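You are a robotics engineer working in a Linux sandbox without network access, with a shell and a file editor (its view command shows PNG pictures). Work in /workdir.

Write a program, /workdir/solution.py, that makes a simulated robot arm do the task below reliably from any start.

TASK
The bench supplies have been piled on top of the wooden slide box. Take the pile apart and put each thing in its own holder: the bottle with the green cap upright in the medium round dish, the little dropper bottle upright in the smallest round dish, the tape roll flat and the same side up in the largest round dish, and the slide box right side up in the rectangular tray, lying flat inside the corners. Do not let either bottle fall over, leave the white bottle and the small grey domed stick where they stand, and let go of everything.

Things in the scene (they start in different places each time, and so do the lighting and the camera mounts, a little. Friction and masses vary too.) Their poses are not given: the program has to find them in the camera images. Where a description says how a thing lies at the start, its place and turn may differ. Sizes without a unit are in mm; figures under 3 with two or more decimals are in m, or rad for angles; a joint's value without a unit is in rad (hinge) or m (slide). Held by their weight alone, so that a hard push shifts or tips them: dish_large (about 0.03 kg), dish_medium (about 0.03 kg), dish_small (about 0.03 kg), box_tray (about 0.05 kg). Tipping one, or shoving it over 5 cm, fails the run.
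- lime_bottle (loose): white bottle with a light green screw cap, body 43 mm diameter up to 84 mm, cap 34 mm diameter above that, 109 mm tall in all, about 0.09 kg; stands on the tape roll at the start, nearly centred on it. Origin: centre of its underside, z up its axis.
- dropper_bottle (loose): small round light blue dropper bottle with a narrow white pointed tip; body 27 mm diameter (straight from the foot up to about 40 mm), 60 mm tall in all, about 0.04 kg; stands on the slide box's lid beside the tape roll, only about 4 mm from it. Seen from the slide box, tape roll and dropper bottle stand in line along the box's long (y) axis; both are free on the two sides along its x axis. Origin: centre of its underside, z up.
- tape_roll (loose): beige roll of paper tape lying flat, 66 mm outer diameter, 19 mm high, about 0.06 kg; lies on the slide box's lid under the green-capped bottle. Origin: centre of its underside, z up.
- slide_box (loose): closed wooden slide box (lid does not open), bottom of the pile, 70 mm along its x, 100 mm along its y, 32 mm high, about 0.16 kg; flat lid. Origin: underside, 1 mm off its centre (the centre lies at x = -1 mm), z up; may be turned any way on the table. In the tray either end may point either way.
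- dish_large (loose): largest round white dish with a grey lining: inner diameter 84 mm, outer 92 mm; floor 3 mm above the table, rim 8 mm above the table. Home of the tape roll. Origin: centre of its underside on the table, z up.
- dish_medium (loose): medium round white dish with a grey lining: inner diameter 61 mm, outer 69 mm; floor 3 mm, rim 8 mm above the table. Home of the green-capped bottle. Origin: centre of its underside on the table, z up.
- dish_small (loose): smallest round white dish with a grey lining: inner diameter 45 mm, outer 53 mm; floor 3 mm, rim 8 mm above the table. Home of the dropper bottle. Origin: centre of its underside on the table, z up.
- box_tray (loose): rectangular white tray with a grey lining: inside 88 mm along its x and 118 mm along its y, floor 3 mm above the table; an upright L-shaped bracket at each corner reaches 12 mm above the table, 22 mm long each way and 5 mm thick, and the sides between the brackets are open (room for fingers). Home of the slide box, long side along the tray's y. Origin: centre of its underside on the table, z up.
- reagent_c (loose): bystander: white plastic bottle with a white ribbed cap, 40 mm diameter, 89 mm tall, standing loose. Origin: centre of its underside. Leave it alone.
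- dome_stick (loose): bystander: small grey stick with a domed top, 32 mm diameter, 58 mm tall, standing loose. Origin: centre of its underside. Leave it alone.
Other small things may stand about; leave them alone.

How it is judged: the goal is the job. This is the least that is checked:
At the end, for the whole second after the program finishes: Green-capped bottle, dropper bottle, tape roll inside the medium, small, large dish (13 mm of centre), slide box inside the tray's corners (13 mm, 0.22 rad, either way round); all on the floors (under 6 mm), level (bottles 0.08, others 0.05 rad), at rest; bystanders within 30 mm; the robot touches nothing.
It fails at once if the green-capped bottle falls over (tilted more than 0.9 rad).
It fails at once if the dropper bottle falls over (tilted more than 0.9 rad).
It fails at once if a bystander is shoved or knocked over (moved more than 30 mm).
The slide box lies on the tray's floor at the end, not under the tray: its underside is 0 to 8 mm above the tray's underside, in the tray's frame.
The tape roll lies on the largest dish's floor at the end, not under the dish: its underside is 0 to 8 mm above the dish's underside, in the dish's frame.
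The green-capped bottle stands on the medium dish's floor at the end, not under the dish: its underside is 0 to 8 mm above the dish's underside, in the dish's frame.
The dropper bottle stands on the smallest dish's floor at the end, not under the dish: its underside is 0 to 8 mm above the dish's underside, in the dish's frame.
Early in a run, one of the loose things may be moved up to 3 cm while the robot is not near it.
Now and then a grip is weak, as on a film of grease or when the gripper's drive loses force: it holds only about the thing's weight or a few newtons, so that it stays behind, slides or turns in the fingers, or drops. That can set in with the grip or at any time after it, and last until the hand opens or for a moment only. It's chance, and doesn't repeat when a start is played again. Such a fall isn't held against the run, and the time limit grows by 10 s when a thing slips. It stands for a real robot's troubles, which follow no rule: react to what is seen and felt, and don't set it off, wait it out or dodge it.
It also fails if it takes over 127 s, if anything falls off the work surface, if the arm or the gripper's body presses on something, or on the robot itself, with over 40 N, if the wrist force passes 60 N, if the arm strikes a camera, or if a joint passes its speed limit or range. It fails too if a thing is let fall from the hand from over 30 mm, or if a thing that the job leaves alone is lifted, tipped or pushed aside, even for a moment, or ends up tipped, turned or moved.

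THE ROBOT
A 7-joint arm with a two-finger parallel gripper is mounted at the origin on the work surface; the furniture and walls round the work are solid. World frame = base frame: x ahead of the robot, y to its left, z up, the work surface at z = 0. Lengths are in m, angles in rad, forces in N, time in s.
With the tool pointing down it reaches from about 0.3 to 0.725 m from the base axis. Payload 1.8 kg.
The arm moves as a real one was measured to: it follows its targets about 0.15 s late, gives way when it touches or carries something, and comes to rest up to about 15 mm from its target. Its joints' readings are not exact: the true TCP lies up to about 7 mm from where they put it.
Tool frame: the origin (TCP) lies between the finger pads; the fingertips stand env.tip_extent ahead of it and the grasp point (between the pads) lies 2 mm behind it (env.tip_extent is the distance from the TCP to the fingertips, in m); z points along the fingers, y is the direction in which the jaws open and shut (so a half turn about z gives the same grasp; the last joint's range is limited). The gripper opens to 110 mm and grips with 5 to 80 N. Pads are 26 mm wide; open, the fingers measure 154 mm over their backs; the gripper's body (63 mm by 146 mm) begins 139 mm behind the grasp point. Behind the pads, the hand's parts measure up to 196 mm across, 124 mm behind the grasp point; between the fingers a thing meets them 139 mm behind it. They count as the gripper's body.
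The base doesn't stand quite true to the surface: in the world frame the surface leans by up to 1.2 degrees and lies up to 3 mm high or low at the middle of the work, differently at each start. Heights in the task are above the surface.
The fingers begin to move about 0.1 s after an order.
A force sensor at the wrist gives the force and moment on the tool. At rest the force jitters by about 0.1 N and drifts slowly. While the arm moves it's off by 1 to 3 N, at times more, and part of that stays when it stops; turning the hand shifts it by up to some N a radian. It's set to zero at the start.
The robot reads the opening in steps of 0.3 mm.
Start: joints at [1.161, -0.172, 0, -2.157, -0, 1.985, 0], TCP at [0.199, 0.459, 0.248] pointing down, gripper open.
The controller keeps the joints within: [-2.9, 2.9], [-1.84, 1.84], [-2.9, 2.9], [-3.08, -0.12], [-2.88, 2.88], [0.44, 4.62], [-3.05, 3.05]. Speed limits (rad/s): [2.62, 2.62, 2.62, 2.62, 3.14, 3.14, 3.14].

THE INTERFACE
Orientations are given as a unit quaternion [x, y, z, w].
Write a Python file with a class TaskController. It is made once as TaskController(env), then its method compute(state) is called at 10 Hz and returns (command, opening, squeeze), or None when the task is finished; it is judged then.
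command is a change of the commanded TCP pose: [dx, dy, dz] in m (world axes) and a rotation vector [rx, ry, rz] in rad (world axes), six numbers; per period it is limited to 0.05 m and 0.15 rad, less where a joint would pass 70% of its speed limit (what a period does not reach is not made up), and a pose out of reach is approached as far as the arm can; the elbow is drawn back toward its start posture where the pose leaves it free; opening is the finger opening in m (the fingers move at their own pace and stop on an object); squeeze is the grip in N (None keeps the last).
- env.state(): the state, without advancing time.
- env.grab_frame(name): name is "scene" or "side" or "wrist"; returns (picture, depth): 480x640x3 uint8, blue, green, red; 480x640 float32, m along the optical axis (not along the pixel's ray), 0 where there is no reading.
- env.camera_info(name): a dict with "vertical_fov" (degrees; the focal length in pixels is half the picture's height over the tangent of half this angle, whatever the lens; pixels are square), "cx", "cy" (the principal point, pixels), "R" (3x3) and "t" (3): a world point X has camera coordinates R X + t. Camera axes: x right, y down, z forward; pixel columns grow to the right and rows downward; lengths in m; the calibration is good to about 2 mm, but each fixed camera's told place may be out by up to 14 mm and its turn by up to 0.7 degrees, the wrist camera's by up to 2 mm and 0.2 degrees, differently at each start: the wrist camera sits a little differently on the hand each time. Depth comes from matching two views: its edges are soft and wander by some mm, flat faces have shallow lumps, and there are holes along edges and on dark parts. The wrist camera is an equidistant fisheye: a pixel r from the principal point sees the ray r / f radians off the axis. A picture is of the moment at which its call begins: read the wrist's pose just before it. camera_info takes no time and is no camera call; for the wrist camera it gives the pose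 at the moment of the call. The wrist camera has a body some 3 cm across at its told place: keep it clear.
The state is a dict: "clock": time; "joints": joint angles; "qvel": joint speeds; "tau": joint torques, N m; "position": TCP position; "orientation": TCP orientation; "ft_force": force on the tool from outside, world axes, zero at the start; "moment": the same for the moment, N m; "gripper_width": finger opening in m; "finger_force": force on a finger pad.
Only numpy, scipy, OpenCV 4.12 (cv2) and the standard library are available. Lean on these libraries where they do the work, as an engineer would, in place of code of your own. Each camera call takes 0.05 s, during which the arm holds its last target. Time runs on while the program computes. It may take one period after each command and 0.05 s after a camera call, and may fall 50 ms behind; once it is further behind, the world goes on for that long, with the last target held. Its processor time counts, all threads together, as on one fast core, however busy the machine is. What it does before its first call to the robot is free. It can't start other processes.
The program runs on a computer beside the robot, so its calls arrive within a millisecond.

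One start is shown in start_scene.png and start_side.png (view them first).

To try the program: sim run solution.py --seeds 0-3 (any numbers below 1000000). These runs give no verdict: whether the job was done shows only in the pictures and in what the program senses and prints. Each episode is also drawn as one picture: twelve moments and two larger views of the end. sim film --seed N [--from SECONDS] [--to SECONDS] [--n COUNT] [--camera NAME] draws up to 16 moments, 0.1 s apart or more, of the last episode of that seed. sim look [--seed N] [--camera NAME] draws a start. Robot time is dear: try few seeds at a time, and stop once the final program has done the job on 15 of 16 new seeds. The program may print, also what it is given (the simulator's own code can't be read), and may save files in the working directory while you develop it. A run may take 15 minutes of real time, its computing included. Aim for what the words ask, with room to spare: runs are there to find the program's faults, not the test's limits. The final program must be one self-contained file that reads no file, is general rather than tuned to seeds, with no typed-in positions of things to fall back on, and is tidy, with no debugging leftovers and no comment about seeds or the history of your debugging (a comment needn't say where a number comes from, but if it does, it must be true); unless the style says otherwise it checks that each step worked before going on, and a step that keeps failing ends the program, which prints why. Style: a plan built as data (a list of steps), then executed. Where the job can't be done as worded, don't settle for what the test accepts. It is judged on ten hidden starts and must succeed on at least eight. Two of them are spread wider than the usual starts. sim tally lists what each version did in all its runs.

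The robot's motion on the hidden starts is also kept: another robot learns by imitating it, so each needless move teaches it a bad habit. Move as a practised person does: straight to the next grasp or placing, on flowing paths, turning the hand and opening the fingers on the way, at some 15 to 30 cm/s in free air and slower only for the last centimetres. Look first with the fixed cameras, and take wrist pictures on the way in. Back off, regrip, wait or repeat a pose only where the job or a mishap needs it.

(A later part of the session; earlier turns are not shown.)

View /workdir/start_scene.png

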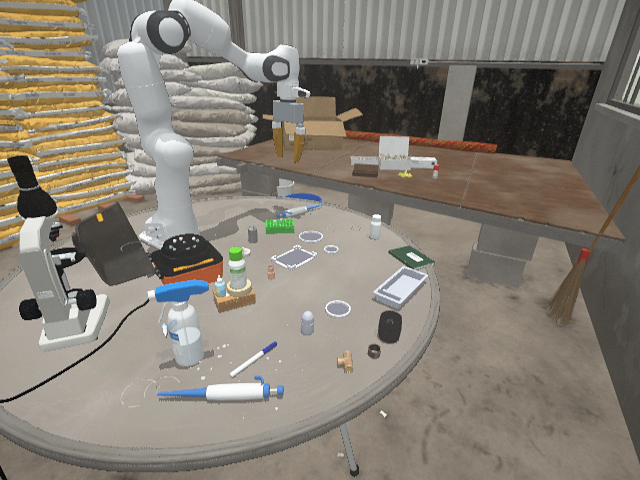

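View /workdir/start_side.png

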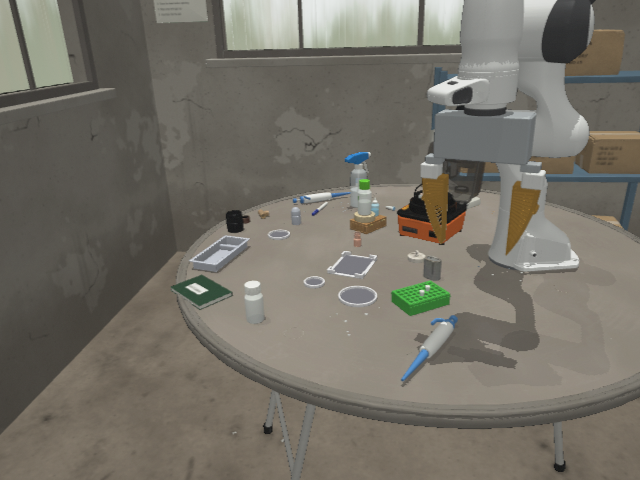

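```bash
cd /workdir; ls -la d/ex.pkl; sed -i "s#if r is None: pickle.*#if r is None:\n            pickle.dump(s.log,open('d/ex.pkl','wb'))\n            for k,f in enumerate(s.fr): pickle.dump(f,open('d/exf%02d.pkl'%k,'wb'))#" ex.py
sim run ex.py --seeds 0
python3 - <<'E'
import pickle,numpy as np,cv2,glob
from scipy.spatial.transform import Rotation as Ro
np.set_printoptions(precision=1,suppress=True,linewidth=200)
L=pickle.load(open('d/ex.pkl','rb'))
for c,s in L: 
    R=Ro.from_quat(s['orientation']).as_matrix()
    print('%.2f'%s['clock'],(c*1e3).round(),(s['position']-c)*1e3,s['ft_force'],(R[:2,2]*1e3).round(),'%.3f %.1f'%(np.arctan2(R[1,0],R[0,0]),s['gripper_width']*1e3))
F=[pickle.load(open(f,'rb')) for f in sorted(glob.glob('d/exf*'))]
print([(k,f[0]) for k,f in enumerate(F)])
I=[f[1] for f in F if f[0]!='mv'][:12]
while len(I)<12:I.append(I[0]*0)
cv2.imwrite('a.png',np.vstack([np.hstack(I[r*3:r*3+3]) for r in range(4)]))
E
```

View /workdir/a.png

```text
-rw-r--r-- 1 agent agent 67108864 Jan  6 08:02 d/ex.pkl
seed 0: ran (33.25 s)
  peaks (forces smoothed over 0.04 s; joint_speed as a share of its limit): {'wrist_N': 15.35, 'joint_speed': 0.23}
seed 0 drawn, picture: /workdir/pics/film_16_0.png
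1 run
0.00 [199. 459. 247.] [0. 0. 0.] [0. 0. 0.] [-1. -3.] 1.161 110.5
0.10 [200. 458. 247.] [-0.3  0.7 -0. ] [-0.  -0.1  0. ] [-1. -2.] 1.161 110.5
0.20 [200. 456. 247.] [-1.   2.5 -0.1] [-0.2 -0.  -0.2] [-1. -3.] 1.161 110.2
0.30 [202. 453. 247.] [-2.3  5.6 -0.3] [-0.3  0.   0. ] [-1. -3.] 1.161 109.9
0.45 [203. 449. 247.] [-2.7  9.4 -0.5] [0.  0.1 0.3] [-2. -2.] 1.158 109.9
0.55 [206. 443. 247.] [-3.2 13.6 -1.2] [-0.4  0.6 -0.7] [-3. -3.] 1.153 109.9
0.65 [208. 436. 248.] [-3.2 17.1 -2.3] [-0.5  1.4  0. ] [-4. -5.] 1.146 109.9
0.75 [212. 429. 248.] [-3.1 19.6 -3. ] [-1.4 -0.2  0.4] [-6. -5.] 1.135 109.9
0.90 [215. 419. 248.] [-1.9 18.4 -2.4] [-0.2 -0.5 -0.4] [-7. -3.] 1.116 109.9
1.00 [219. 409. 249.] [-4.  22.3 -1.9] [-0.1  0.7 -0.6] [-7. -1.] 1.107 109.9
1.10 [224. 398. 249.] [-5.3 25.3 -2.1] [-0.3  0.5 -0.4] [-9. -0.] 1.092 109.9
1.20 [229. 386. 250.] [-5.5 27.4 -2.5] [ 0.9  1.4 -0.6] [-11.   2.] 1.070 109.9
1.35 [234. 373. 250.] [-3.2 24.3 -2.2] [ 0.2  0.4 -1.5] [-13.   6.] 1.037 109.9
1.45 [240. 359. 251.] [-5.8 29.2 -2. ] [-0.3 -0.5 -0.1] [-13.   7.] 1.016 109.9
1.55 [246. 345. 252.] [-7.  32.1 -2.4] [-0.5  1.5  0.2] [-12.   6.] 0.991 109.9
1.65 [252. 329. 252.] [-6.4 32.8 -2.6] [0.4 1.3 1.1] [-12.   4.] 0.961 109.9
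1.80 [259. 313. 253.] [-3.  26.5 -1.9] [ 0.3 -0.3 -0.4] [-13.   6.] 0.916 109.9
1.90 [266. 297. 254.] [-6.1 31.9 -1.6] [0.4 0.3 0.1] [-12.   8.] 0.891 109.9
2.00 [273. 280. 254.] [-7.4 34.7 -1.9] [-0.1  0.5  0.2] [-11.   6.] 0.860 109.9
2.10 [280. 262. 255.] [-6.6 34.7 -2.2] [0.  0.4 1. ] [-12.   5.] 0.824 109.9
2.25 [287. 244. 256.] [-2.7 26.8 -1.5] [ 1.9 -1.3  1. ] [-12.   8.] 0.770 109.9
2.35 [295. 226. 257.] [-6.  32.8 -1.2] [ 0.2  0.7 -0.6] [-11.  10.] 0.743 109.9
2.45 [302. 208. 257.] [-7.2 35.4 -1.5] [-0.1  1.7 -0.6] [-9.  8.] 0.710 109.9
2.55 [310. 189. 258.] [-6.2 34.6 -1.7] [ 0.4  0.  -0.2] [-9.  7.] 0.668 109.9
2.70 [317. 171. 259.] [-2.3 25.8 -1. ] [ 1.4 -0.6 -1.1] [-8. 11.] 0.604 109.9
2.80 [325. 153. 260.] [-5.4 31.9 -0.9] [ 1.3  0.5 -1.3] [-5. 12.] 0.576 109.9
2.90 [332. 135. 261.] [-6.4 34.2 -1.1] [ 1.1 -0.5  0.5] [-3. 10.] 0.540 109.9
3.00 [339. 117. 261.] [-5.4 32.7 -1.2] [-0.1 -2.6  0.9] [-2. 10.] 0.493 109.9
3.15 [347.  99. 262.] [-1.8 23.7 -1.2] [ 1.9 -1.7 -0.5] [ 1. 12.] 0.428 109.9
3.25 [354.  82. 263.] [-4.7 29.3 -1.7] [ 1.  -0.2  0.6] [ 2. 13.] 0.399 109.9
3.35 [360.  65. 264.] [-6.9 30.9 -3. ] [ 0.5 -1.5  0.2] [ 3. 11.] 0.364 109.9
3.45 [367.  49. 264.] [-8.3 28.8 -3.8] [ 0.6 -0.6  0.9] [ 3. 11.] 0.328 109.9
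3.60 [373.  34. 265.] [-7.3 20.  -2.2] [ 0.6 -1.9 -1.3] [ 8. 17.] 0.279 109.9
3.70 [379.  19. 266.] [-9.9 24.8 -1.3] [ 0.8 -0.8  0.4] [10. 19.] 0.254 109.9
3.80 [385.   6. 266.] [-11.4  26.6  -1. ] [ 1.5 -0.7  0.7] [11. 17.] 0.225 109.9
3.90 [390.  -7. 267.] [-11.6  24.8  -1. ] [ 1.5 -1.4 -1.4] [ 9. 16.] 0.195 109.9
4.05 [395. -20. 267.] [-9.3 16.  -0.9] [ 1.7 -2.1  0.2] [ 6. 13.] 0.155 109.9
4.15 [400. -31. 268.] [-10.4  18.5  -1.2] [ 1.5 -1.4 -0.5] [4. 9.] 0.135 109.9
4.25 [404. -41. 268.] [-10.9  18.9  -1.2] [ 1.4 -1.5  0.6] [2. 5.] 0.113 109.9
4.35 [408. -50. 269.] [-10.9  16.1  -0.9] [ 1.6 -1.9 -1. ] [1. 2.] 0.091 109.9
4.50 [411. -58. 269.] [-9.5  8.1 -0.5] [ 1.5 -1.8 -0.5] [-2. -5.] 0.063 109.9
4.60 [414. -64. 269.] [-9.9  8.7 -0.8] [ 1.8 -0.4 -0.2] [-5. -8.] 0.050 109.9
4.70 [416. -70. 270.] [-10.    7.7  -0.9] [ 1.  -1.8  0.2] [ -6. -11.] 0.037 109.9
4.80 [418. -74. 270.] [-9.4  5.4 -0.8] [ 1.  -1.6 -0.6] [ -7. -10.] 0.023 109.9
4.95 [419. -77. 270.] [-7.9  1.1 -0.7] [ 1.6 -1.6 -0.2] [-8. -8.] 0.008 109.9
5.05 [420. -79. 270.] [-7.5  1.1 -0.9] [ 1.3 -1.4 -0.2] [-9. -8.] 0.001 109.9
5.15 [420. -80. 270.] [-6.9  0.4 -0.8] [ 0.5 -1.5 -0.7] [-10.  -8.] -0.003 109.9
5.25 [420. -80. 270.] [-6.4 -0.8 -0.7] [ 1.3 -2.1  0.2] [-11.  -8.] -0.007 109.9
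5.35 [420. -80. 270.] [-6.2 -1.2 -0.6] [ 1.5 -1.1  0.2] [-11.  -8.] -0.008 109.9
5.45 [420. -80. 270.] [-6.3 -1.1 -0.7] [ 1.3 -1.2 -0. ] [-12.  -8.] -0.009 109.9
5.55 [420. -80. 270.] [-6.3 -0.9 -0.5] [ 1.4 -1.2  0.2] [-12.  -8.] -0.009 109.9
5.65 [420. -80. 270.] [-6.4 -0.8 -0.5] [ 1.2 -1.1 -0. ] [-12.  -8.] -0.009 109.9
5.75 [420. -80. 270.] [-6.4 -0.9 -0.4] [ 1.4 -1.3 -0.2] [-12.  -8.] -0.009 109.9
5.85 [420. -80. 270.] [-6.4 -1.  -0.4] [ 1.4 -1.2 -0.2] [-12.  -8.] -0.009 109.9
5.95 [420. -80. 270.] [-6.4 -1.  -0.5] [ 1.5 -1.2 -0.2] [-12.  -8.] -0.009 109.9
6.05 [420. -80. 270.] [-6.4 -1.  -0.5] [ 1.3 -1.3 -0.1] [-13.  -8.] -0.009 109.9
6.15 [420. -80. 270.] [-6.4 -1.  -0.4] [ 1.5 -1.2 -0.2] [-13.  -8.] -0.009 109.9
6.30 [420. -80. 267.] [-6.4 -1.   2.5] [ 1.2 -1.3 -0.1] [-13.  -9.] -0.009 109.9
6.40 [420. -80. 259.] [-6.3 -1.1 10.3] [ 1.1 -1.2  0. ] [-13.  -9.] -0.009 109.9
6.50 [420. -80. 247.] [-5.4 -1.3 19.4] [ 0.3 -1.5  1. ] [-15.  -8.] -0.009 109.9
6.60 [420. -80. 233.] [-4.7 -1.5 23.8] [ 0.9 -2.   0.7] [-18.  -8.] -0.009 109.9
6.70 [420. -80. 221.] [-4.8 -1.5 21.5] [ 3.3 -1.5  1.2] [-23.  -8.] -0.009 109.9
6.80 [420. -80. 213.] [-5.1 -1.5 14.8] [ 0.9 -1.8 -1.1] [-27.  -8.] -0.009 109.9
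6.90 [420. -80. 210.] [-5.2 -1.6  6.2] [ 0.8 -1.4  0.5] [-28.  -9.] -0.009 109.9
7.00 [420. -80. 210.] [-4.9 -1.7  0.1] [ 1.3 -1.1 -1. ] [-28.  -9.] -0.009 109.9
7.10 [420. -80. 210.] [-4.4 -1.9 -0.7] [ 1.3 -0.9  0.6] [-26.  -9.] -0.009 109.9
7.20 [420. -80. 210.] [-3.8 -2.  -0.4] [ 1.3 -1.  -0.2] [-24.  -9.] -0.009 109.9
7.30 [420. -80. 210.] [-3.7 -1.9 -0.3] [ 1.5 -1.1 -0. ] [-24.  -9.] -0.009 109.9
7.40 [420. -80. 210.] [-3.7 -1.9 -0.1] [ 1.4 -1.2  0. ] [-24.  -9.] -0.009 109.9
7.50 [420. -80. 210.] [-3.7 -1.9  0. ] [ 1.5 -1.3 -0. ] [-24.  -9.] -0.009 109.9
7.60 [420. -80. 210.] [-3.7 -1.9  0.1] [ 1.5 -1.2 -0.2] [-24.  -9.] -0.009 109.9
7.70 [420. -80. 210.] [-3.7 -1.9  0.2] [ 1.5 -1.1 -0.2] [-23.  -9.] -0.009 109.9
7.80 [420. -80. 210.] [-3.7 -1.8  0.3] [ 1.7 -0.9 -0.2] [-23.  -9.] -0.009 109.9
7.90 [420. -80. 210.] [-3.7 -1.8  0.4] [ 1.5 -1.  -0.1] [-23.  -9.] -0.009 109.9
8.05 [422. -79. 210.] [-5.7 -2.3  0.5] [ 1.6 -1.  -0.3] [-23.  -9.] -0.009 109.9
8.15 [428. -78. 210.] [-11.3  -3.4   0.6] [ 0.9 -1.6 -0.2] [-22.  -9.] -0.009 109.9
8.25 [438. -76. 210.] [-18.5  -4.4   0.9] [ 0.9 -2.1 -0. ] [-16.  -8.] -0.008 109.9
8.35 [450. -72. 210.] [-25.7  -4.9   1.2] [-0.4 -2.5  0.4] [-8. -9.] -0.004 109.9
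8.45 [465. -69. 210.] [-30.8  -5.6   2.3] [-0.8 -1.5  0.3] [-1. -9.] 0.001 109.9
8.55 [482. -65. 210.] [-33.6  -6.4   3.2] [ 1.1 -1.9 -0.3] [ 5. -9.] 0.007 109.9
8.65 [498. -60. 210.] [-34.5  -7.2   3.4] [ 0.8 -3.8 -1.3] [  7. -10.] 0.013 109.9
8.75 [515. -56. 210.] [-33.8  -7.6   2.8] [ 2.6 -0.8  0.6] [ 7. -9.] 0.020 109.9
8.85 [530. -53. 210.] [-30.9  -7.8   1.9] [ 0.1 -0.6 -1.3] [ 8. -9.] 0.024 109.9
8.95 [542. -49. 210.] [-26.   -7.6   0.8] [-0.5 -2.4 -0.8] [ 11. -10.] 0.026 109.9
9.05 [552. -47. 210.] [-19.6  -7.   -0.1] [ 0.7 -2.1  0.5] [ 14. -11.] 0.026 109.9
9.15 [558. -46. 210.] [-12.1  -6.3  -0.9] [ 2.5 -1.1  0.4] [ 18. -11.] 0.026 109.9
9.25 [560. -45. 210.] [-4.1 -5.3 -1.7] [ 2.1 -1.1  0.2] [ 21. -12.] 0.026 109.9
9.35 [560. -45. 210.] [ 1.9 -4.7 -2.4] [ 2.5 -1.1 -0.2] [ 23. -12.] 0.026 109.9
9.45 [560. -45. 210.] [ 4.  -4.7 -2.6] [ 1.5 -1.3 -0.1] [ 22. -12.] 0.026 109.9
9.55 [560. -45. 210.] [ 3.8 -4.7 -2.4] [ 1.3 -1.3 -0.2] [ 21. -12.] 0.026 109.9
9.65 [560. -45. 210.] [ 3.7 -4.7 -2.2] [ 1.3 -1.5  0.1] [ 21. -12.] 0.026 109.9
9.75 [560. -45. 210.] [ 3.6 -4.7 -2.2] [ 1.1 -1.5 -0.1] [ 20. -12.] 0.026 109.9
9.85 [560. -45. 210.] [ 3.6 -4.7 -2.2] [ 1.3 -1.3  0.1] [ 20. -12.] 0.026 109.9
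9.95 [560. -45. 210.] [ 3.6 -4.7 -2.3] [ 1.2 -1.4  0.1] [ 20. -12.] 0.026 109.9
10.05 [560. -45. 210.] [ 3.6 -4.7 -2.2] [ 1.1 -1.5 -0.1] [ 20. -12.] 0.026 109.9
10.15 [560. -45. 210.] [ 3.6 -4.6 -2.3] [ 1.3 -1.3 -0.1] [ 20. -12.] 0.026 109.9
10.25 [560. -45. 210.] [ 3.6 -4.6 -2.2] [ 1.  -1.4  0.2] [ 20. -12.] 0.026 109.9
10.40 [560. -45. 208.] [ 3.6 -4.5 -0. ] [ 1.2 -1.4  0. ] [ 20. -12.] 0.026 109.9
10.50 [560. -45. 201.] [ 3.6 -4.5  6.4] [ 1.3 -1.4  0.6] [ 20. -12.] 0.026 109.9
10.60 [560. -45. 191.] [ 3.1 -4.4 14.7] [ 1.9 -1.6  1.2] [ 17. -12.] 0.026 109.9
10.70 [560. -45. 178.] [ 0.7 -4.1 21.2] [ 2.8 -2.   2.6] [  4. -11.] 0.026 109.9
10.80 [560. -45. 163.] [-3.6 -3.8 24.3] [-0.2 -2.9  1.1] [-14. -10.] 0.026 109.9
10.90 [560. -45. 147.] [-5.  -3.6 24.6] [ 2.4 -2.1  0. ] [-22.  -9.] 0.026 109.9
11.00 [560. -45. 132.] [-5.1 -3.6 22.8] [ 1.7 -1.6 -0.7] [-25.  -9.] 0.027 109.9
11.10 [560. -45. 119.] [-5.2 -3.6 19.5] [ 1.5 -2.5 -0.9] [-26.  -9.] 0.027 109.9
11.20 [560. -45. 109.] [-5.1 -3.5 15.2] [ 0.1 -0.1 -1.3] [-26.  -9.] 0.027 109.9
11.30 [560. -45. 102.] [-4.9 -3.5  9.9] [ 0.6 -2.1 -0.1] [-25.  -9.] 0.027 109.9
11.40 [560. -45. 100.] [-4.6 -3.5  3.8] [ 1.4 -1.6 -1.2] [-25. -10.] 0.027 109.9
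11.50 [560. -45. 100.] [-4.  -3.6 -0.4] [ 1.2 -1.3 -1.8] [-24. -10.] 0.027 109.9
11.60 [560. -45. 100.] [-3.5 -3.6 -0.9] [ 1.1 -1.1  0.5] [-22. -10.] 0.027 109.9
11.70 [560. -45. 100.] [-3.  -3.6 -0.8] [ 1.3 -1.3 -0. ] [-21. -10.] 0.027 109.9
11.80 [560. -45. 100.] [-3.  -3.5 -0.8] [ 1.4 -1.1  0.1] [-21. -10.] 0.027 109.9
11.90 [560. -45. 100.] [-2.9 -3.5 -0.8] [ 1.5 -1.2 -0.1] [-21. -10.] 0.027 109.9
12.00 [560. -45. 100.] [-2.9 -3.5 -0.8] [ 1.5 -1.2  0. ] [-21. -10.] 0.027 109.9
12.10 [560. -45. 100.] [-2.9 -3.5 -0.8] [ 1.4 -1.3 -0.2] [-21. -10.] 0.027 109.9
12.20 [560. -45. 100.] [-2.9 -3.4 -0.8] [ 1.5 -1.2  0. ] [-21. -10.] 0.027 109.9
12.30 [560. -45. 100.] [-2.9 -3.4 -0.8] [ 1.3 -1.  -0.2] [-21. -10.] 0.027 109.9
12.40 [560. -45. 100.] [-2.9 -3.4 -0.8] [ 1.3 -1.   0. ] [-21. -10.] 0.027 109.9
12.55 [561. -45. 100.] [-3.9 -3.3 -0.8] [ 1.4 -1.1  0.1] [-21. -10.] 0.027 109.9
12.65 [561. -45. 100.] [-3.8 -3.3 -0.8] [ 1.5 -1.   0.1] [-20. -10.] 0.027 109.9
12.75 [561. -45. 100.] [-3.6 -3.3 -0.8] [ 1.2 -1.1  0.1] [-20. -10.] 0.027 109.9
12.85 [562. -45. 100.] [-4.6 -3.2 -0.7] [ 1.3 -1.1  0. ] [-20. -10.] 0.027 109.9
12.95 [562. -45. 100.] [-4.5 -3.2 -0.7] [ 1.3 -1.3  0. ] [-20. -10.] 0.027 109.9
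13.05 [562. -45. 100.] [-4.3 -3.1 -0.7] [ 1.5 -1.3  0.1] [-19. -10.] 0.027 109.9
13.15 [563. -45. 100.] [-5.3 -3.1 -0.7] [ 1.6 -1.2  0. ] [-19. -10.] 0.027 109.9
13.25 [563. -45. 100.] [-5.1 -3.1 -0.6] [ 1.4 -1.2  0. ] [-19. -10.] 0.027 109.9
13.35 [563. -45. 100.] [-5.  -3.  -0.6] [ 1.4 -1.3  0.1] [-18. -10.] 0.027 109.9
13.45 [564. -45. 100.] [-6.  -3.  -0.6] [ 1.1 -1.2  0.2] [-18. -10.] 0.027 109.9
13.55 [564. -45. 100.] [-5.8 -3.  -0.5] [ 1.2 -1.1 -0. ] [-18. -10.] 0.027 109.9
13.65 [564. -45. 100.] [-5.6 -2.9 -0.5] [ 1.2 -1.2 -0.1] [-17. -10.] 0.027 109.9
13.75 [565. -45. 100.] [-6.6 -2.9 -0.5] [ 1.1 -1.3  0. ] [-17. -10.] 0.027 109.9
13.85 [565. -45. 100.] [-6.4 -2.9 -0.4] [ 1.2 -1.3  0.1] [-16. -10.] 0.027 109.9
13.95 [565. -45. 100.] [-6.3 -2.8 -0.4] [ 0.9 -1.1  0.1] [-16. -10.] 0.027 109.9
14.05 [566. -45. 100.] [-7.3 -2.8 -0.4] [ 0.9 -1.   0. ] [-16. -10.] 0.027 109.9
14.15 [566. -45. 100.] [-7.  -2.8 -0.3] [ 1.  -0.7  0. ] [-16. -10.] 0.027 109.9
14.25 [566. -45. 100.] [-6.6 -2.8  0.1] [ 1.2 -1.2  0.1] [-15. -10.] 0.027 109.9
14.35 [567. -45. 100.] [-7.5 -2.7  0.2] [ 1.1 -1.2  0.1] [-15. -10.] 0.027 109.9
14.45 [567. -45. 100.] [-7.3 -2.7  0.3] [ 1.1 -1.2 -0.1] [-14. -10.] 0.027 109.9
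14.55 [567. -45. 100.] [-6.9 -2.7  0.6] [ 1.2 -1.2  0.1] [-13. -10.] 0.027 109.9
14.65 [568. -45. 100.] [-7.8 -2.7  0.7] [ 1.1 -1.3 -0.1] [-13. -10.] 0.027 109.9
14.75 [568. -45. 100.] [-7.5 -2.7  0.8] [ 1.  -1.4 -0. ] [-13. -10.] 0.027 109.9
14.85 [568. -45. 100.] [-7.  -2.7  0.8] [ 1.2 -1.3 -0.1] [-13. -10.] 0.027 109.9
14.95 [568. -45. 100.] [-6.7 -2.7  0.7] [ 1.2 -1.3 -0.2] [-13. -10.] 0.027 109.9
15.05 [568. -45. 100.] [-6.7 -2.7  0.5] [ 1.3 -1.3  0.1] [-13. -10.] 0.027 84.4
15.15 [568. -45. 100.] [-6.7 -2.7  0.5] [ 1.  -1.2 -0.1] [-13. -10.] 0.027 71.8
15.25 [568. -45. 100.] [-6.7 -2.7  0.5] [ 1.2 -1.2  0.2] [-13. -10.] 0.027 70.3
15.35 [568. -45. 100.] [-6.7 -2.7  0.5] [ 1.2 -1.4  0.1] [-13. -10.] 0.027 70.0
15.45 [568. -45. 100.] [-6.7 -2.7  0.5] [ 1.4 -1.2  0.1] [-13. -10.] 0.027 70.0
15.55 [568. -45. 100.] [-6.7 -2.6  0.5] [ 1.2 -1.5 -0.1] [-13. -10.] 0.027 70.0
15.65 [568. -45. 100.] [-6.6 -2.7  0.6] [ 1.3 -1.5 -0. ] [-13. -10.] 0.027 70.0
15.75 [568. -45. 100.] [-6.6 -2.6  0.5] [ 1.4 -1.4 -0.1] [-13. -10.] 0.027 70.0
15.85 [568. -45. 100.] [-6.6 -2.6  0.6] [ 1.3 -1.2  0.1] [-13. -10.] 0.027 70.0
16.00 [568. -45. 100.] [-6.7 -2.7  0.5] [ 1.4 -1.3  0. ] [-13. -10.] 0.027 70.0
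16.10 [568. -45. 100.] [-6.7 -2.6  0.5] [ 1.5 -1.2  0.2] [-13. -10.] 0.027 44.2
16.20 [568. -45. 100.] [-6.6 -2.6  0.5] [ 1.3 -1.3 -0.1] [-13. -10.] 0.027 31.6
16.30 [568. -45. 100.] [-6.7 -2.6  0.5] [ 1.4 -1.4 -0.1] [-13. -10.] 0.027 30.1
16.40 [568. -45. 100.] [-6.6 -2.6  0.6] [ 1.1 -1.4 -0. ] [-13. -10.] 0.027 30.1
16.50 [568. -45. 100.] [-6.6 -2.6  0.6] [ 1.3 -1.2 -0.1] [-13. -10.] 0.027 30.1
16.60 [568. -45. 100.] [-6.7 -2.6  0.5] [ 1.3 -1.3  0.1] [-13. -10.] 0.027 30.1
16.70 [568. -45. 100.] [-6.6 -2.6  0.5] [ 1.3 -1.3 -0. ] [-13. -10.] 0.027 30.1
16.80 [568. -45. 100.] [-6.6 -2.6  0.6] [ 1.3 -1.3  0.2] [-13. -10.] 0.027 30.1
16.90 [568. -45. 100.] [-6.7 -2.6  0.5] [ 1.4 -1.2  0.1] [-13. -10.] 0.027 30.1
17.05 [568. -45. 100.] [-6.6 -2.6  0.6] [ 1.3 -1.4  0. ] [-13. -10.] 0.027 30.1
17.15 [568. -45. 100.] [-6.6 -2.6  0.6] [ 1.1 -1.4 -0.1] [-13. -10.] 0.027 7.7
17.25 [568. -45. 100.] [-6.6 -2.6  0.6] [ 1.  -1.2  0. ] [-13. -10.] 0.027 0.9
17.35 [568. -45. 100.] [-6.6 -2.6  0.6] [ 1.3 -1.3 -0.1] [-13. -10.] 0.027 0.3
17.45 [568. -45. 100.] [-6.6 -2.6  0.5] [ 1.2 -1.2  0.1] [-13. -10.] 0.027 0.3
17.55 [568. -45. 100.] [-6.6 -2.5  0.5] [ 1.4 -1.3 -0.1] [-13. -10.] 0.027 0.3
17.65 [568. -45. 100.] [-6.7 -2.6  0.5] [ 1.2 -1.4 -0.2] [-13. -10.] 0.027 0.3
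17.75 [568. -45. 100.] [-6.6 -2.6  0.6] [ 1.2 -1.3 -0.1] [-13. -10.] 0.027 0.3
17.85 [568. -45. 100.] [-6.7 -2.6  0.5] [ 1.1 -1.2 -0.3] [-13. -10.] 0.027 0.3
17.95 [568. -45. 100.] [-6.6 -2.6  0.6] [ 1.2 -1.2 -0.1] [-13. -10.] 0.027 0.3
18.10 [568. -44. 100.] [-6.8 -3.5  0.3] [ 1.3 -1.5 -0.1] [-13. -10.] 0.027 0.3
18.20 [569. -41. 101.] [-7.2 -6.2 -0.3] [ 0.9 -1.9 -0.6] [-13. -10.] 0.028 26.4
18.30 [569. -36. 102.] [-7.4 -9.3 -1.1] [ 1.9 -1.9  0.1] [-12. -10.] 0.031 65.7
18.45 [571. -29. 103.] [-6.7 -9.8 -1.5] [ 0.8 -1.   0.1] [-9. -8.] 0.042 79.5
18.55 [572. -20. 105.] [ -6.8 -13.8  -2.5] [ 0.5 -1.5  0.5] [-7. -7.] 0.050 79.8
18.65 [574. -10. 108.] [ -6.4 -17.   -3.4] [ 0.7 -1.3 -1.1] [-3. -5.] 0.062 80.1
18.75 [576.   3. 110.] [ -5.5 -18.4  -4. ] [ 1.4 -2.3  1. ] [ 1. -3.] 0.081 80.1
18.90 [578.  16. 113.] [ -3.2 -13.3  -3.3] [1.7 0.1 0. ] [10. -0.] 0.118 80.1
19.00 [580.  31. 116.] [ -3.2 -18.7  -4.5] [ 0.7 -3.  -0.5] [14.  2.] 0.146 80.1
19.10 [583.  47. 120.] [ -2.5 -22.4  -5.3] [ 0.6 -2.4  0.2] [21.  4.] 0.184 80.1
19.20 [585.  64. 123.] [ -2.1 -22.5  -5.4] [ 0.1 -1.7  1.4] [25.  7.] 0.228 80.1
19.35 [588.  81. 127.] [ -1.5 -13.5  -3.7] [ 1.2 -0.4 -1.5] [26. 12.] 0.295 80.1
19.45 [591.  99. 131.] [ -2.9 -19.6  -5.1] [-0.  -0.4  0.1] [25. 14.] 0.334 80.1
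19.55 [594. 117. 135.] [ -3.4 -23.4  -5.7] [ 1.  -2.2 -1.2] [25. 16.] 0.383 80.1
19.65 [597. 136. 139.] [ -3.7 -22.6  -5.4] [1.2 0.3 0.2] [25. 18.] 0.437 80.1
19.80 [600. 154. 143.] [ -3.2 -12.4  -3.4] [0.  1.5 0.1] [25. 19.] 0.512 80.1
19.90 [603. 171. 147.] [ -4.2 -18.4  -4.9] [-1.1 -1.9 -0.1] [24. 19.] 0.555 80.1
20.00 [605. 188. 150.] [ -4.2 -21.6  -5.3] [ 1.5 -1.2 -1. ] [24. 19.] 0.604 80.1
20.10 [608. 204. 154.] [ -4.3 -19.7  -4.7] [ 1.9 -2.5 -0.5] [24. 21.] 0.656 80.1
20.25 [610. 219. 157.] [-3.9 -9.5 -2.7] [0.2 1.1 0.3] [23. 22.] 0.725 80.1
20.35 [612. 232. 160.] [ -4.3 -13.6  -4.1] [-0.1 -0.6 -0.4] [22. 21.] 0.761 80.1
20.45 [614. 245. 162.] [ -3.8 -15.2  -4.2] [-0.1  0.1 -0.3] [21. 21.] 0.801 80.1
20.55 [616. 255. 165.] [ -3.5 -12.6  -3.5] [ 0.3 -0.6 -0.1] [21. 23.] 0.840 80.1
20.70 [617. 264. 167.] [-3.  -4.1 -2. ] [ 1.1  1.  -0.7] [20. 23.] 0.889 80.1
20.80 [619. 271. 168.] [-2.7 -5.1 -2.7] [-0.  -0.6  0.1] [18. 22.] 0.913 80.1
20.90 [619. 276. 169.] [-2.  -4.5 -2.6] [ 0.4 -0.4 -1. ] [17. 22.] 0.935 80.1
21.00 [620. 279. 170.] [-1.5 -1.3 -1.8] [-0.3 -0.3  0.2] [16. 23.] 0.955 80.1
21.15 [620. 280. 170.] [-1.   4.6 -1. ] [0.7 0.9 0.5] [14. 24.] 0.974 80.1
21.25 [620. 280. 170.] [-0.5  5.4 -1.1] [0.7 0.3 0.3] [13. 24.] 0.979 80.1
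21.35 [620. 280. 170.] [ 0.3  4.4 -1.3] [ 0.3 -0.   0.3] [13. 22.] 0.982 80.1
21.45 [620. 280. 170.] [ 0.9  3.4 -1.3] [0.3 0.  0. ] [13. 19.] 0.983 80.1
21.55 [620. 280. 170.] [ 1.2  2.9 -1.4] [-0.1  0.5 -0. ] [14. 17.] 0.984 80.1
21.65 [620. 280. 170.] [ 1.4  2.8 -1.4] [ 0.3  0.6 -0.2] [15. 15.] 0.985 80.1
21.75 [620. 280. 170.] [ 1.6  2.4 -1.5] [ 0.3  0.9 -0.2] [16. 13.] 0.986 80.1
21.85 [620. 280. 170.] [ 1.9  1.9 -1.6] [0.8 0.2 0.5] [17. 11.] 0.986 80.1
21.95 [620. 280. 170.] [ 2.2  1.4 -1.6] [0.3 0.3 0.2] [18.  9.] 0.987 80.1
22.05 [620. 280. 170.] [ 2.5  0.9 -1.6] [0.1 0.2 0.2] [19.  7.] 0.987 80.1
22.15 [620. 280. 170.] [ 2.7  0.5 -1.7] [ 0.1  0.3 -0.1] [20.  5.] 0.988 80.1
22.30 [618. 280. 170.] [ 4.8 -0.1 -1.4] [0.3 0.4 0.1] [21.  3.] 0.988 80.1
22.40 [613. 281. 169.] [ 9.7 -0.7 -0.5] [0.3 0.2 0.1] [21.  1.] 0.989 80.1
22.50 [605. 282. 167.] [16.9 -0.6  0.8] [ 0.4 -0.3  0.6] [19.  0.] 0.991 80.1
22.65 [594. 283. 165.] [22.2  2.3 -0.6] [-0.1  0.3  0.5] [11. -1.] 0.998 80.1
22.75 [580. 285. 162.] [28.3  2.3 -1.3] [0.7 0.5 0.8] [ 2. -4.] 1.003 80.1
22.85 [565. 287. 160.] [30.8  1.5 -1.2] [ 2.3  0.7 -1. ] [-12.  -9.] 1.011 80.1
22.95 [548. 289. 157.] [30.4  0.9  0. ] [-0.9  1.1 -0.1] [-25. -15.] 1.021 80.1
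23.10 [532. 291. 153.] [22.7  1.5  0.6] [-1.5  1.7  0.3] [-30. -19.] 1.029 80.1
23.20 [515. 293. 150.] [26.3 -0.1  2.1] [-0.8  0.5  0.6] [-29. -20.] 1.030 80.1
23.30 [500. 295. 148.] [27.1 -1.2  1.7] [ 0.5 -0.2  1.3] [-30. -21.] 1.030 80.1
23.40 [486. 297. 145.] [24.4 -1.   0.4] [0.2 0.1 0.4] [-31. -22.] 1.030 80.1
23.55 [475. 298. 143.] [14.1 -0.2 -1.3] [-0.   1.  -0.5] [-29. -24.] 1.031 80.1
23.65 [467. 299. 141.] [13.8 -1.4 -0.2] [-0.5 -0.1 -0.4] [-26. -23.] 1.030 80.1
23.75 [462. 300. 140.] [11.  -2.3 -0.5] [-0.4  0.4  0.4] [-24. -23.] 1.029 80.1
23.85 [460. 300. 140.] [ 5.6 -2.1 -1.7] [0.3 0.7 0.2] [-23. -22.] 1.029 80.1
23.95 [460. 300. 140.] [ 1.1 -1.5 -2.4] [ 0.5  0.1 -0.4] [-22. -22.] 1.029 80.1
24.05 [460. 300. 140.] [-0.  -1.6 -2.2] [-0.1  0.3 -0.4] [-19. -21.] 1.029 80.1
24.15 [460. 300. 140.] [ 0.4 -1.9 -1.8] [0.3 0.3 0.3] [-18. -20.] 1.028 80.1
24.25 [460. 300. 140.] [ 0.9 -2.2 -1.8] [0.7 0.1 0.1] [-18. -20.] 1.026 80.1
24.35 [460. 300. 140.] [ 0.9 -2.3 -1.8] [ 0.5 -0.   0.1] [-18. -20.] 1.026 80.1
24.45 [460. 300. 140.] [ 0.9 -2.2 -1.8] [ 0.2 -0.2  0. ] [-18. -20.] 1.026 80.1
24.55 [460. 300. 140.] [ 0.8 -2.1 -1.9] [0.4 0.  0. ] [-18. -20.] 1.026 80.1
24.65 [460. 300. 140.] [ 0.8 -2.1 -1.8] [0.  0.2 0.2] [-17. -20.] 1.026 80.1
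24.75 [460. 300. 140.] [ 0.9 -2.1 -1.9] [-0.1  0.1  0.1] [-17. -20.] 1.026 80.1
24.85 [460. 300. 140.] [ 0.9 -2.2 -1.9] [ 0.1  0.1 -0. ] [-17. -20.] 1.025 80.1
25.00 [460. 298. 140.] [ 0.9 -0.3 -1.9] [-0.1  0.3  0.1] [-17. -20.] 1.025 80.1
25.10 [460. 293. 140.] [ 1.1  4.6 -2. ] [-0.1  0.7 -0.1] [-17. -21.] 1.024 80.1
25.20 [460. 284. 140.] [ 1.5 10.4 -2.6] [0.4 0.4 0.6] [-18. -22.] 1.019 80.1
25.30 [460. 272. 140.] [ 2.  15.4 -3.2] [0.  0.1 0.3] [-20. -24.] 1.008 80.1
25.40 [460. 258. 140.] [ 2.5 19.3 -3.5] [-0.4  1.3  0.2] [-21. -26.] 0.997 80.1
25.50 [460. 242. 140.] [ 2.7 21.8 -3.5] [ 1.1  0.6 -0.5] [-22. -29.] 0.992 80.1
25.60 [460. 225. 140.] [ 3.  22.5 -3.2] [ 1.1 -0.9 -1. ] [-23. -30.] 0.990 80.1
25.70 [460. 208. 140.] [ 3.1 21.6 -2.9] [-1.  -0.4  0.5] [-24. -30.] 0.989 80.1
25.80 [460. 192. 140.] [ 2.9 19.9 -2.7] [-0.6 -0.3 -0.7] [-25. -29.] 0.988 80.1
25.90 [460. 178. 140.] [ 2.3 17.5 -2.5] [ 0.3  0.1 -0.6] [-25. -28.] 0.987 80.1
26.00 [460. 166. 140.] [ 1.6 14.5 -2.3] [-0.6 -0.4  0.1] [-26. -26.] 0.987 80.1
26.10 [460. 157. 140.] [ 1.  10.7 -2.1] [ 0.6 -0.9  1.3] [-26. -24.] 0.987 80.1
26.20 [460. 152. 140.] [ 0.3  6.3 -1.9] [-0.3 -1.1 -1.2] [-26. -21.] 0.987 80.1
26.30 [460. 150. 140.] [-0.2  1.6 -1.7] [ 0.5 -0.3 -0.5] [-26. -20.] 0.987 80.1
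26.40 [460. 150. 140.] [-0.7 -1.4 -1.6] [ 0.5 -1.   0.1] [-25. -19.] 0.988 80.1
26.50 [460. 150. 140.] [-1.  -1.7 -1.5] [-0.1  0.2  0.3] [-24. -18.] 0.989 80.1
26.60 [460. 150. 140.] [-0.9 -1.7 -1.5] [ 0.  -0.3  0.1] [-23. -18.] 0.989 80.1
26.70 [460. 150. 140.] [-0.8 -1.7 -1.5] [ 0.1  0.1 -0.1] [-23. -18.] 0.989 80.1
26.80 [460. 150. 140.] [-0.8 -1.7 -1.5] [ 0.1 -0.  -0.1] [-23. -18.] 0.989 80.1
26.90 [460. 150. 140.] [-0.8 -1.7 -1.5] [-0.  -0.3 -0. ] [-23. -18.] 0.990 80.1
27.00 [460. 150. 140.] [-0.8 -1.7 -1.5] [-0.   0.   0.1] [-23. -18.] 0.990 80.1
27.10 [460. 150. 140.] [-0.8 -1.7 -1.5] [ 0.2 -0.  -0.1] [-23. -18.] 0.990 80.1
27.20 [460. 150. 140.] [-0.8 -1.7 -1.5] [ 0.  -0.2 -0. ] [-23. -18.] 0.990 80.1
27.30 [460. 150. 140.] [-0.8 -1.7 -1.5] [ 0.3 -0.  -0.2] [-23. -18.] 0.990 80.1
27.45 [460. 150. 137.] [-0.8 -1.7  1.2] [ 0.2 -0.   0.1] [-23. -18.] 0.990 80.1
27.55 [460. 150. 129.] [-1.  -1.8  8.3] [0.5 0.4 0.2] [-22. -18.] 0.990 80.1
27.65 [460. 150. 118.] [-2.1 -2.1 17. ] [ 0.1 -0.1  1.3] [-21. -18.] 0.990 80.1
27.75 [460. 150. 103.] [-3.9 -2.7 24.1] [-0.2 -0.   2. ] [-18. -17.] 0.991 80.1
27.85 [460. 150.  87.] [-5.5 -3.2 26.9] [-1.  -0.4  1. ] [-17. -17.] 0.991 80.1
27.95 [460. 150.  73.] [-6.2 -3.7 25.3] [-0.1 -0.8  0.5] [-17. -18.] 0.992 80.1
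28.05 [460. 150.  61.] [-6.2 -4.  20.5] [0.3 0.1 1. ] [-18. -20.] 0.992 80.1
28.15 [460. 150.  53.] [-5.7 -4.  13.5] [ 1.3  0.4 -2.3] [-19. -21.] 0.993 80.1
28.25 [460. 150.  50.] [-4.8 -3.8  5.2] [-0.4 -0.3 -1.5] [-19. -21.] 0.993 80.1
28.35 [460. 150.  50.] [-3.9 -3.6 -0.9] [ 0.3  0.4 -1.1] [-19. -21.] 0.993 80.1
28.45 [460. 150.  50.] [-3.4 -3.5 -2.2] [-0.3 -0.  -0.1] [-17. -21.] 0.993 80.1
28.55 [460. 150.  50.] [-2.9 -3.3 -2.1] [ 0.4 -0.  -0.1] [-16. -20.] 0.993 80.1
28.65 [460. 150.  50.] [-2.8 -3.2 -2.1] [ 0.6 -0.1  0.1] [-16. -20.] 0.993 80.1
28.75 [460. 150.  50.] [-2.8 -3.2 -2.1] [ 0.3  0.  -0.1] [-16. -20.] 0.993 80.1
28.85 [460. 150.  50.] [-2.7 -3.2 -2.1] [ 0.5  0.1 -0.1] [-16. -20.] 0.993 80.1
28.95 [460. 150.  50.] [-2.7 -3.2 -2.1] [0.5 0.2 0.1] [-16. -20.] 0.993 80.1
29.05 [460. 150.  50.] [-2.8 -3.2 -2.1] [0.2 0.2 0.1] [-16. -20.] 0.993 80.1
29.15 [460. 150.  50.] [-2.8 -3.2 -2.1] [ 0.5  0.  -0. ] [-16. -20.] 0.993 80.1
29.25 [460. 150.  50.] [-2.8 -3.2 -2.1] [0.2 0.2 0. ] [-16. -20.] 0.993 80.1
29.40 [460. 150.  48.] [-2.8 -3.2 -0.1] [0.4 0.  0.1] [-16. -20.] 0.993 80.1
29.50 [460. 150.  46.] [-2.8 -3.1  1.9] [0.4 0.3 0.1] [-16. -20.] 0.993 80.1
29.60 [460. 150.  44.] [-2.8 -3.1  3.9] [ 0.3  0.1 -0. ] [-16. -20.] 0.993 80.1
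29.70 [460. 150.  42.] [-2.9 -3.1  5.2] [ 0.8  0.1 -0.3] [-15. -20.] 0.993 80.1
29.80 [460. 150.  40.] [-3.2 -3.2  5.3] [0.1 0.6 0.3] [-16. -20.] 0.993 80.1
29.90 [460. 150.  38.] [-3.4 -3.3  4.9] [ 0.5  0.4 -0.7] [-16. -20.] 0.993 80.1
30.00 [460. 150.  36.] [-3.3 -3.3  4.6] [ 0.3  0.2 -0.6] [-16. -20.] 0.993 80.1
30.10 [460. 150.  34.] [-3.2 -3.2  4.4] [-0.  -0.3  0.6] [-16. -20.] 0.993 80.1
30.20 [460. 150.  32.] [-3.1 -3.2  4.5] [ 0.2 -0.1  0.2] [-16. -20.] 0.993 80.1
30.30 [460. 150.  30.] [-3.1 -3.2  4.5] [ 0.8  0.  -0.1] [-16. -20.] 0.993 80.1
30.40 [460. 150.  28.] [-3.1 -3.2  4.5] [0.7 0.1 0. ] [-16. -20.] 0.993 80.1
30.50 [460. 150.  26.] [-3.1 -3.2  4.6] [ 0.5  0.2 -0.1] [-16. -20.] 0.993 80.1
30.60 [460. 150.  24.] [-3.1 -3.2  4.6] [ 0.4 -0.2  0.2] [-16. -20.] 0.993 80.1
30.70 [460. 150.  22.] [-3.1 -3.2  4.5] [-0.   0.4  0.2] [-16. -20.] 0.993 80.1
30.80 [460. 150.  20.] [-3.1 -3.2  4.5] [0.1 0.3 0.1] [-16. -20.] 0.993 80.1
30.90 [460. 150.  18.] [-3.  -3.2  4.6] [-0.6 -0.4  3.7] [-16. -20.] 0.994 80.1
31.00 [460. 150.  16.] [-3.  -3.2  6.3] [-1.6 -0.6  7. ] [-16. -20.] 0.993 80.1
31.10 [460. 150.  14.] [-3.  -3.2  8.3] [-1.6 -0.6  7.2] [-16. -20.] 0.993 80.1
31.20 [460. 150.  12.] [-3.  -3.2 10.2] [-1.6 -0.6  8.5] [-15. -20.] 0.993 80.1
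31.30 [460. 150.  10.] [-3.1 -3.2 12.1] [-2.1 -0.7 10.9] [-15. -19.] 0.993 80.1
31.40 [460. 150.   8.] [-3.1 -3.2 13.9] [-2.4 -1.  12.8] [-15. -19.] 0.993 80.1
31.50 [460. 150.   8.] [-3.  -3.2 13.9] [-2.9 -1.  14.9] [-14. -19.] 0.993 80.1
31.60 [460. 150.   8.] [-3.1 -3.2 13.8] [-2.9 -1.3 15. ] [-14. -19.] 0.993 80.1
31.70 [460. 150.   8.] [-3.1 -3.2 13.8] [-2.9 -1.1 15. ] [-14. -19.] 0.993 80.1
31.80 [460. 150.   8.] [-3.1 -3.2 13.8] [-2.9 -1.3 15.1] [-14. -19.] 0.993 80.1
31.90 [460. 150.   8.] [-3.1 -3.2 13.8] [-3.  -1.2 14.9] [-14. -19.] 0.993 80.1
[(0, 'mv'), (1, 'mv'), (2, 'mv'), (3, 'mv'), (4, 'mv'), (5, 'mv'), (6, 'mv'), (7, 'mv'), (8, 'mv'), (9, 'mv'), (10, 'mv'), (11, 'rest'), (12, 'rest'), (13, 'rest'), (14, 'rest'), (15, 'op'), (16, 'op'), (17, 'op'), (18, 'mv'), (19, 'mv'), (20, 'mv'), (21, 'mv'), (22, 'mv'), (23, 'mv'), (24, 'mv'), (25, 'rest'), (26, 'mv'), (27, 'mv'), (28, 'mv'), (29, 'rest'), (30, 'rest'), (31, 'rest'), (32, 'touch')]
```

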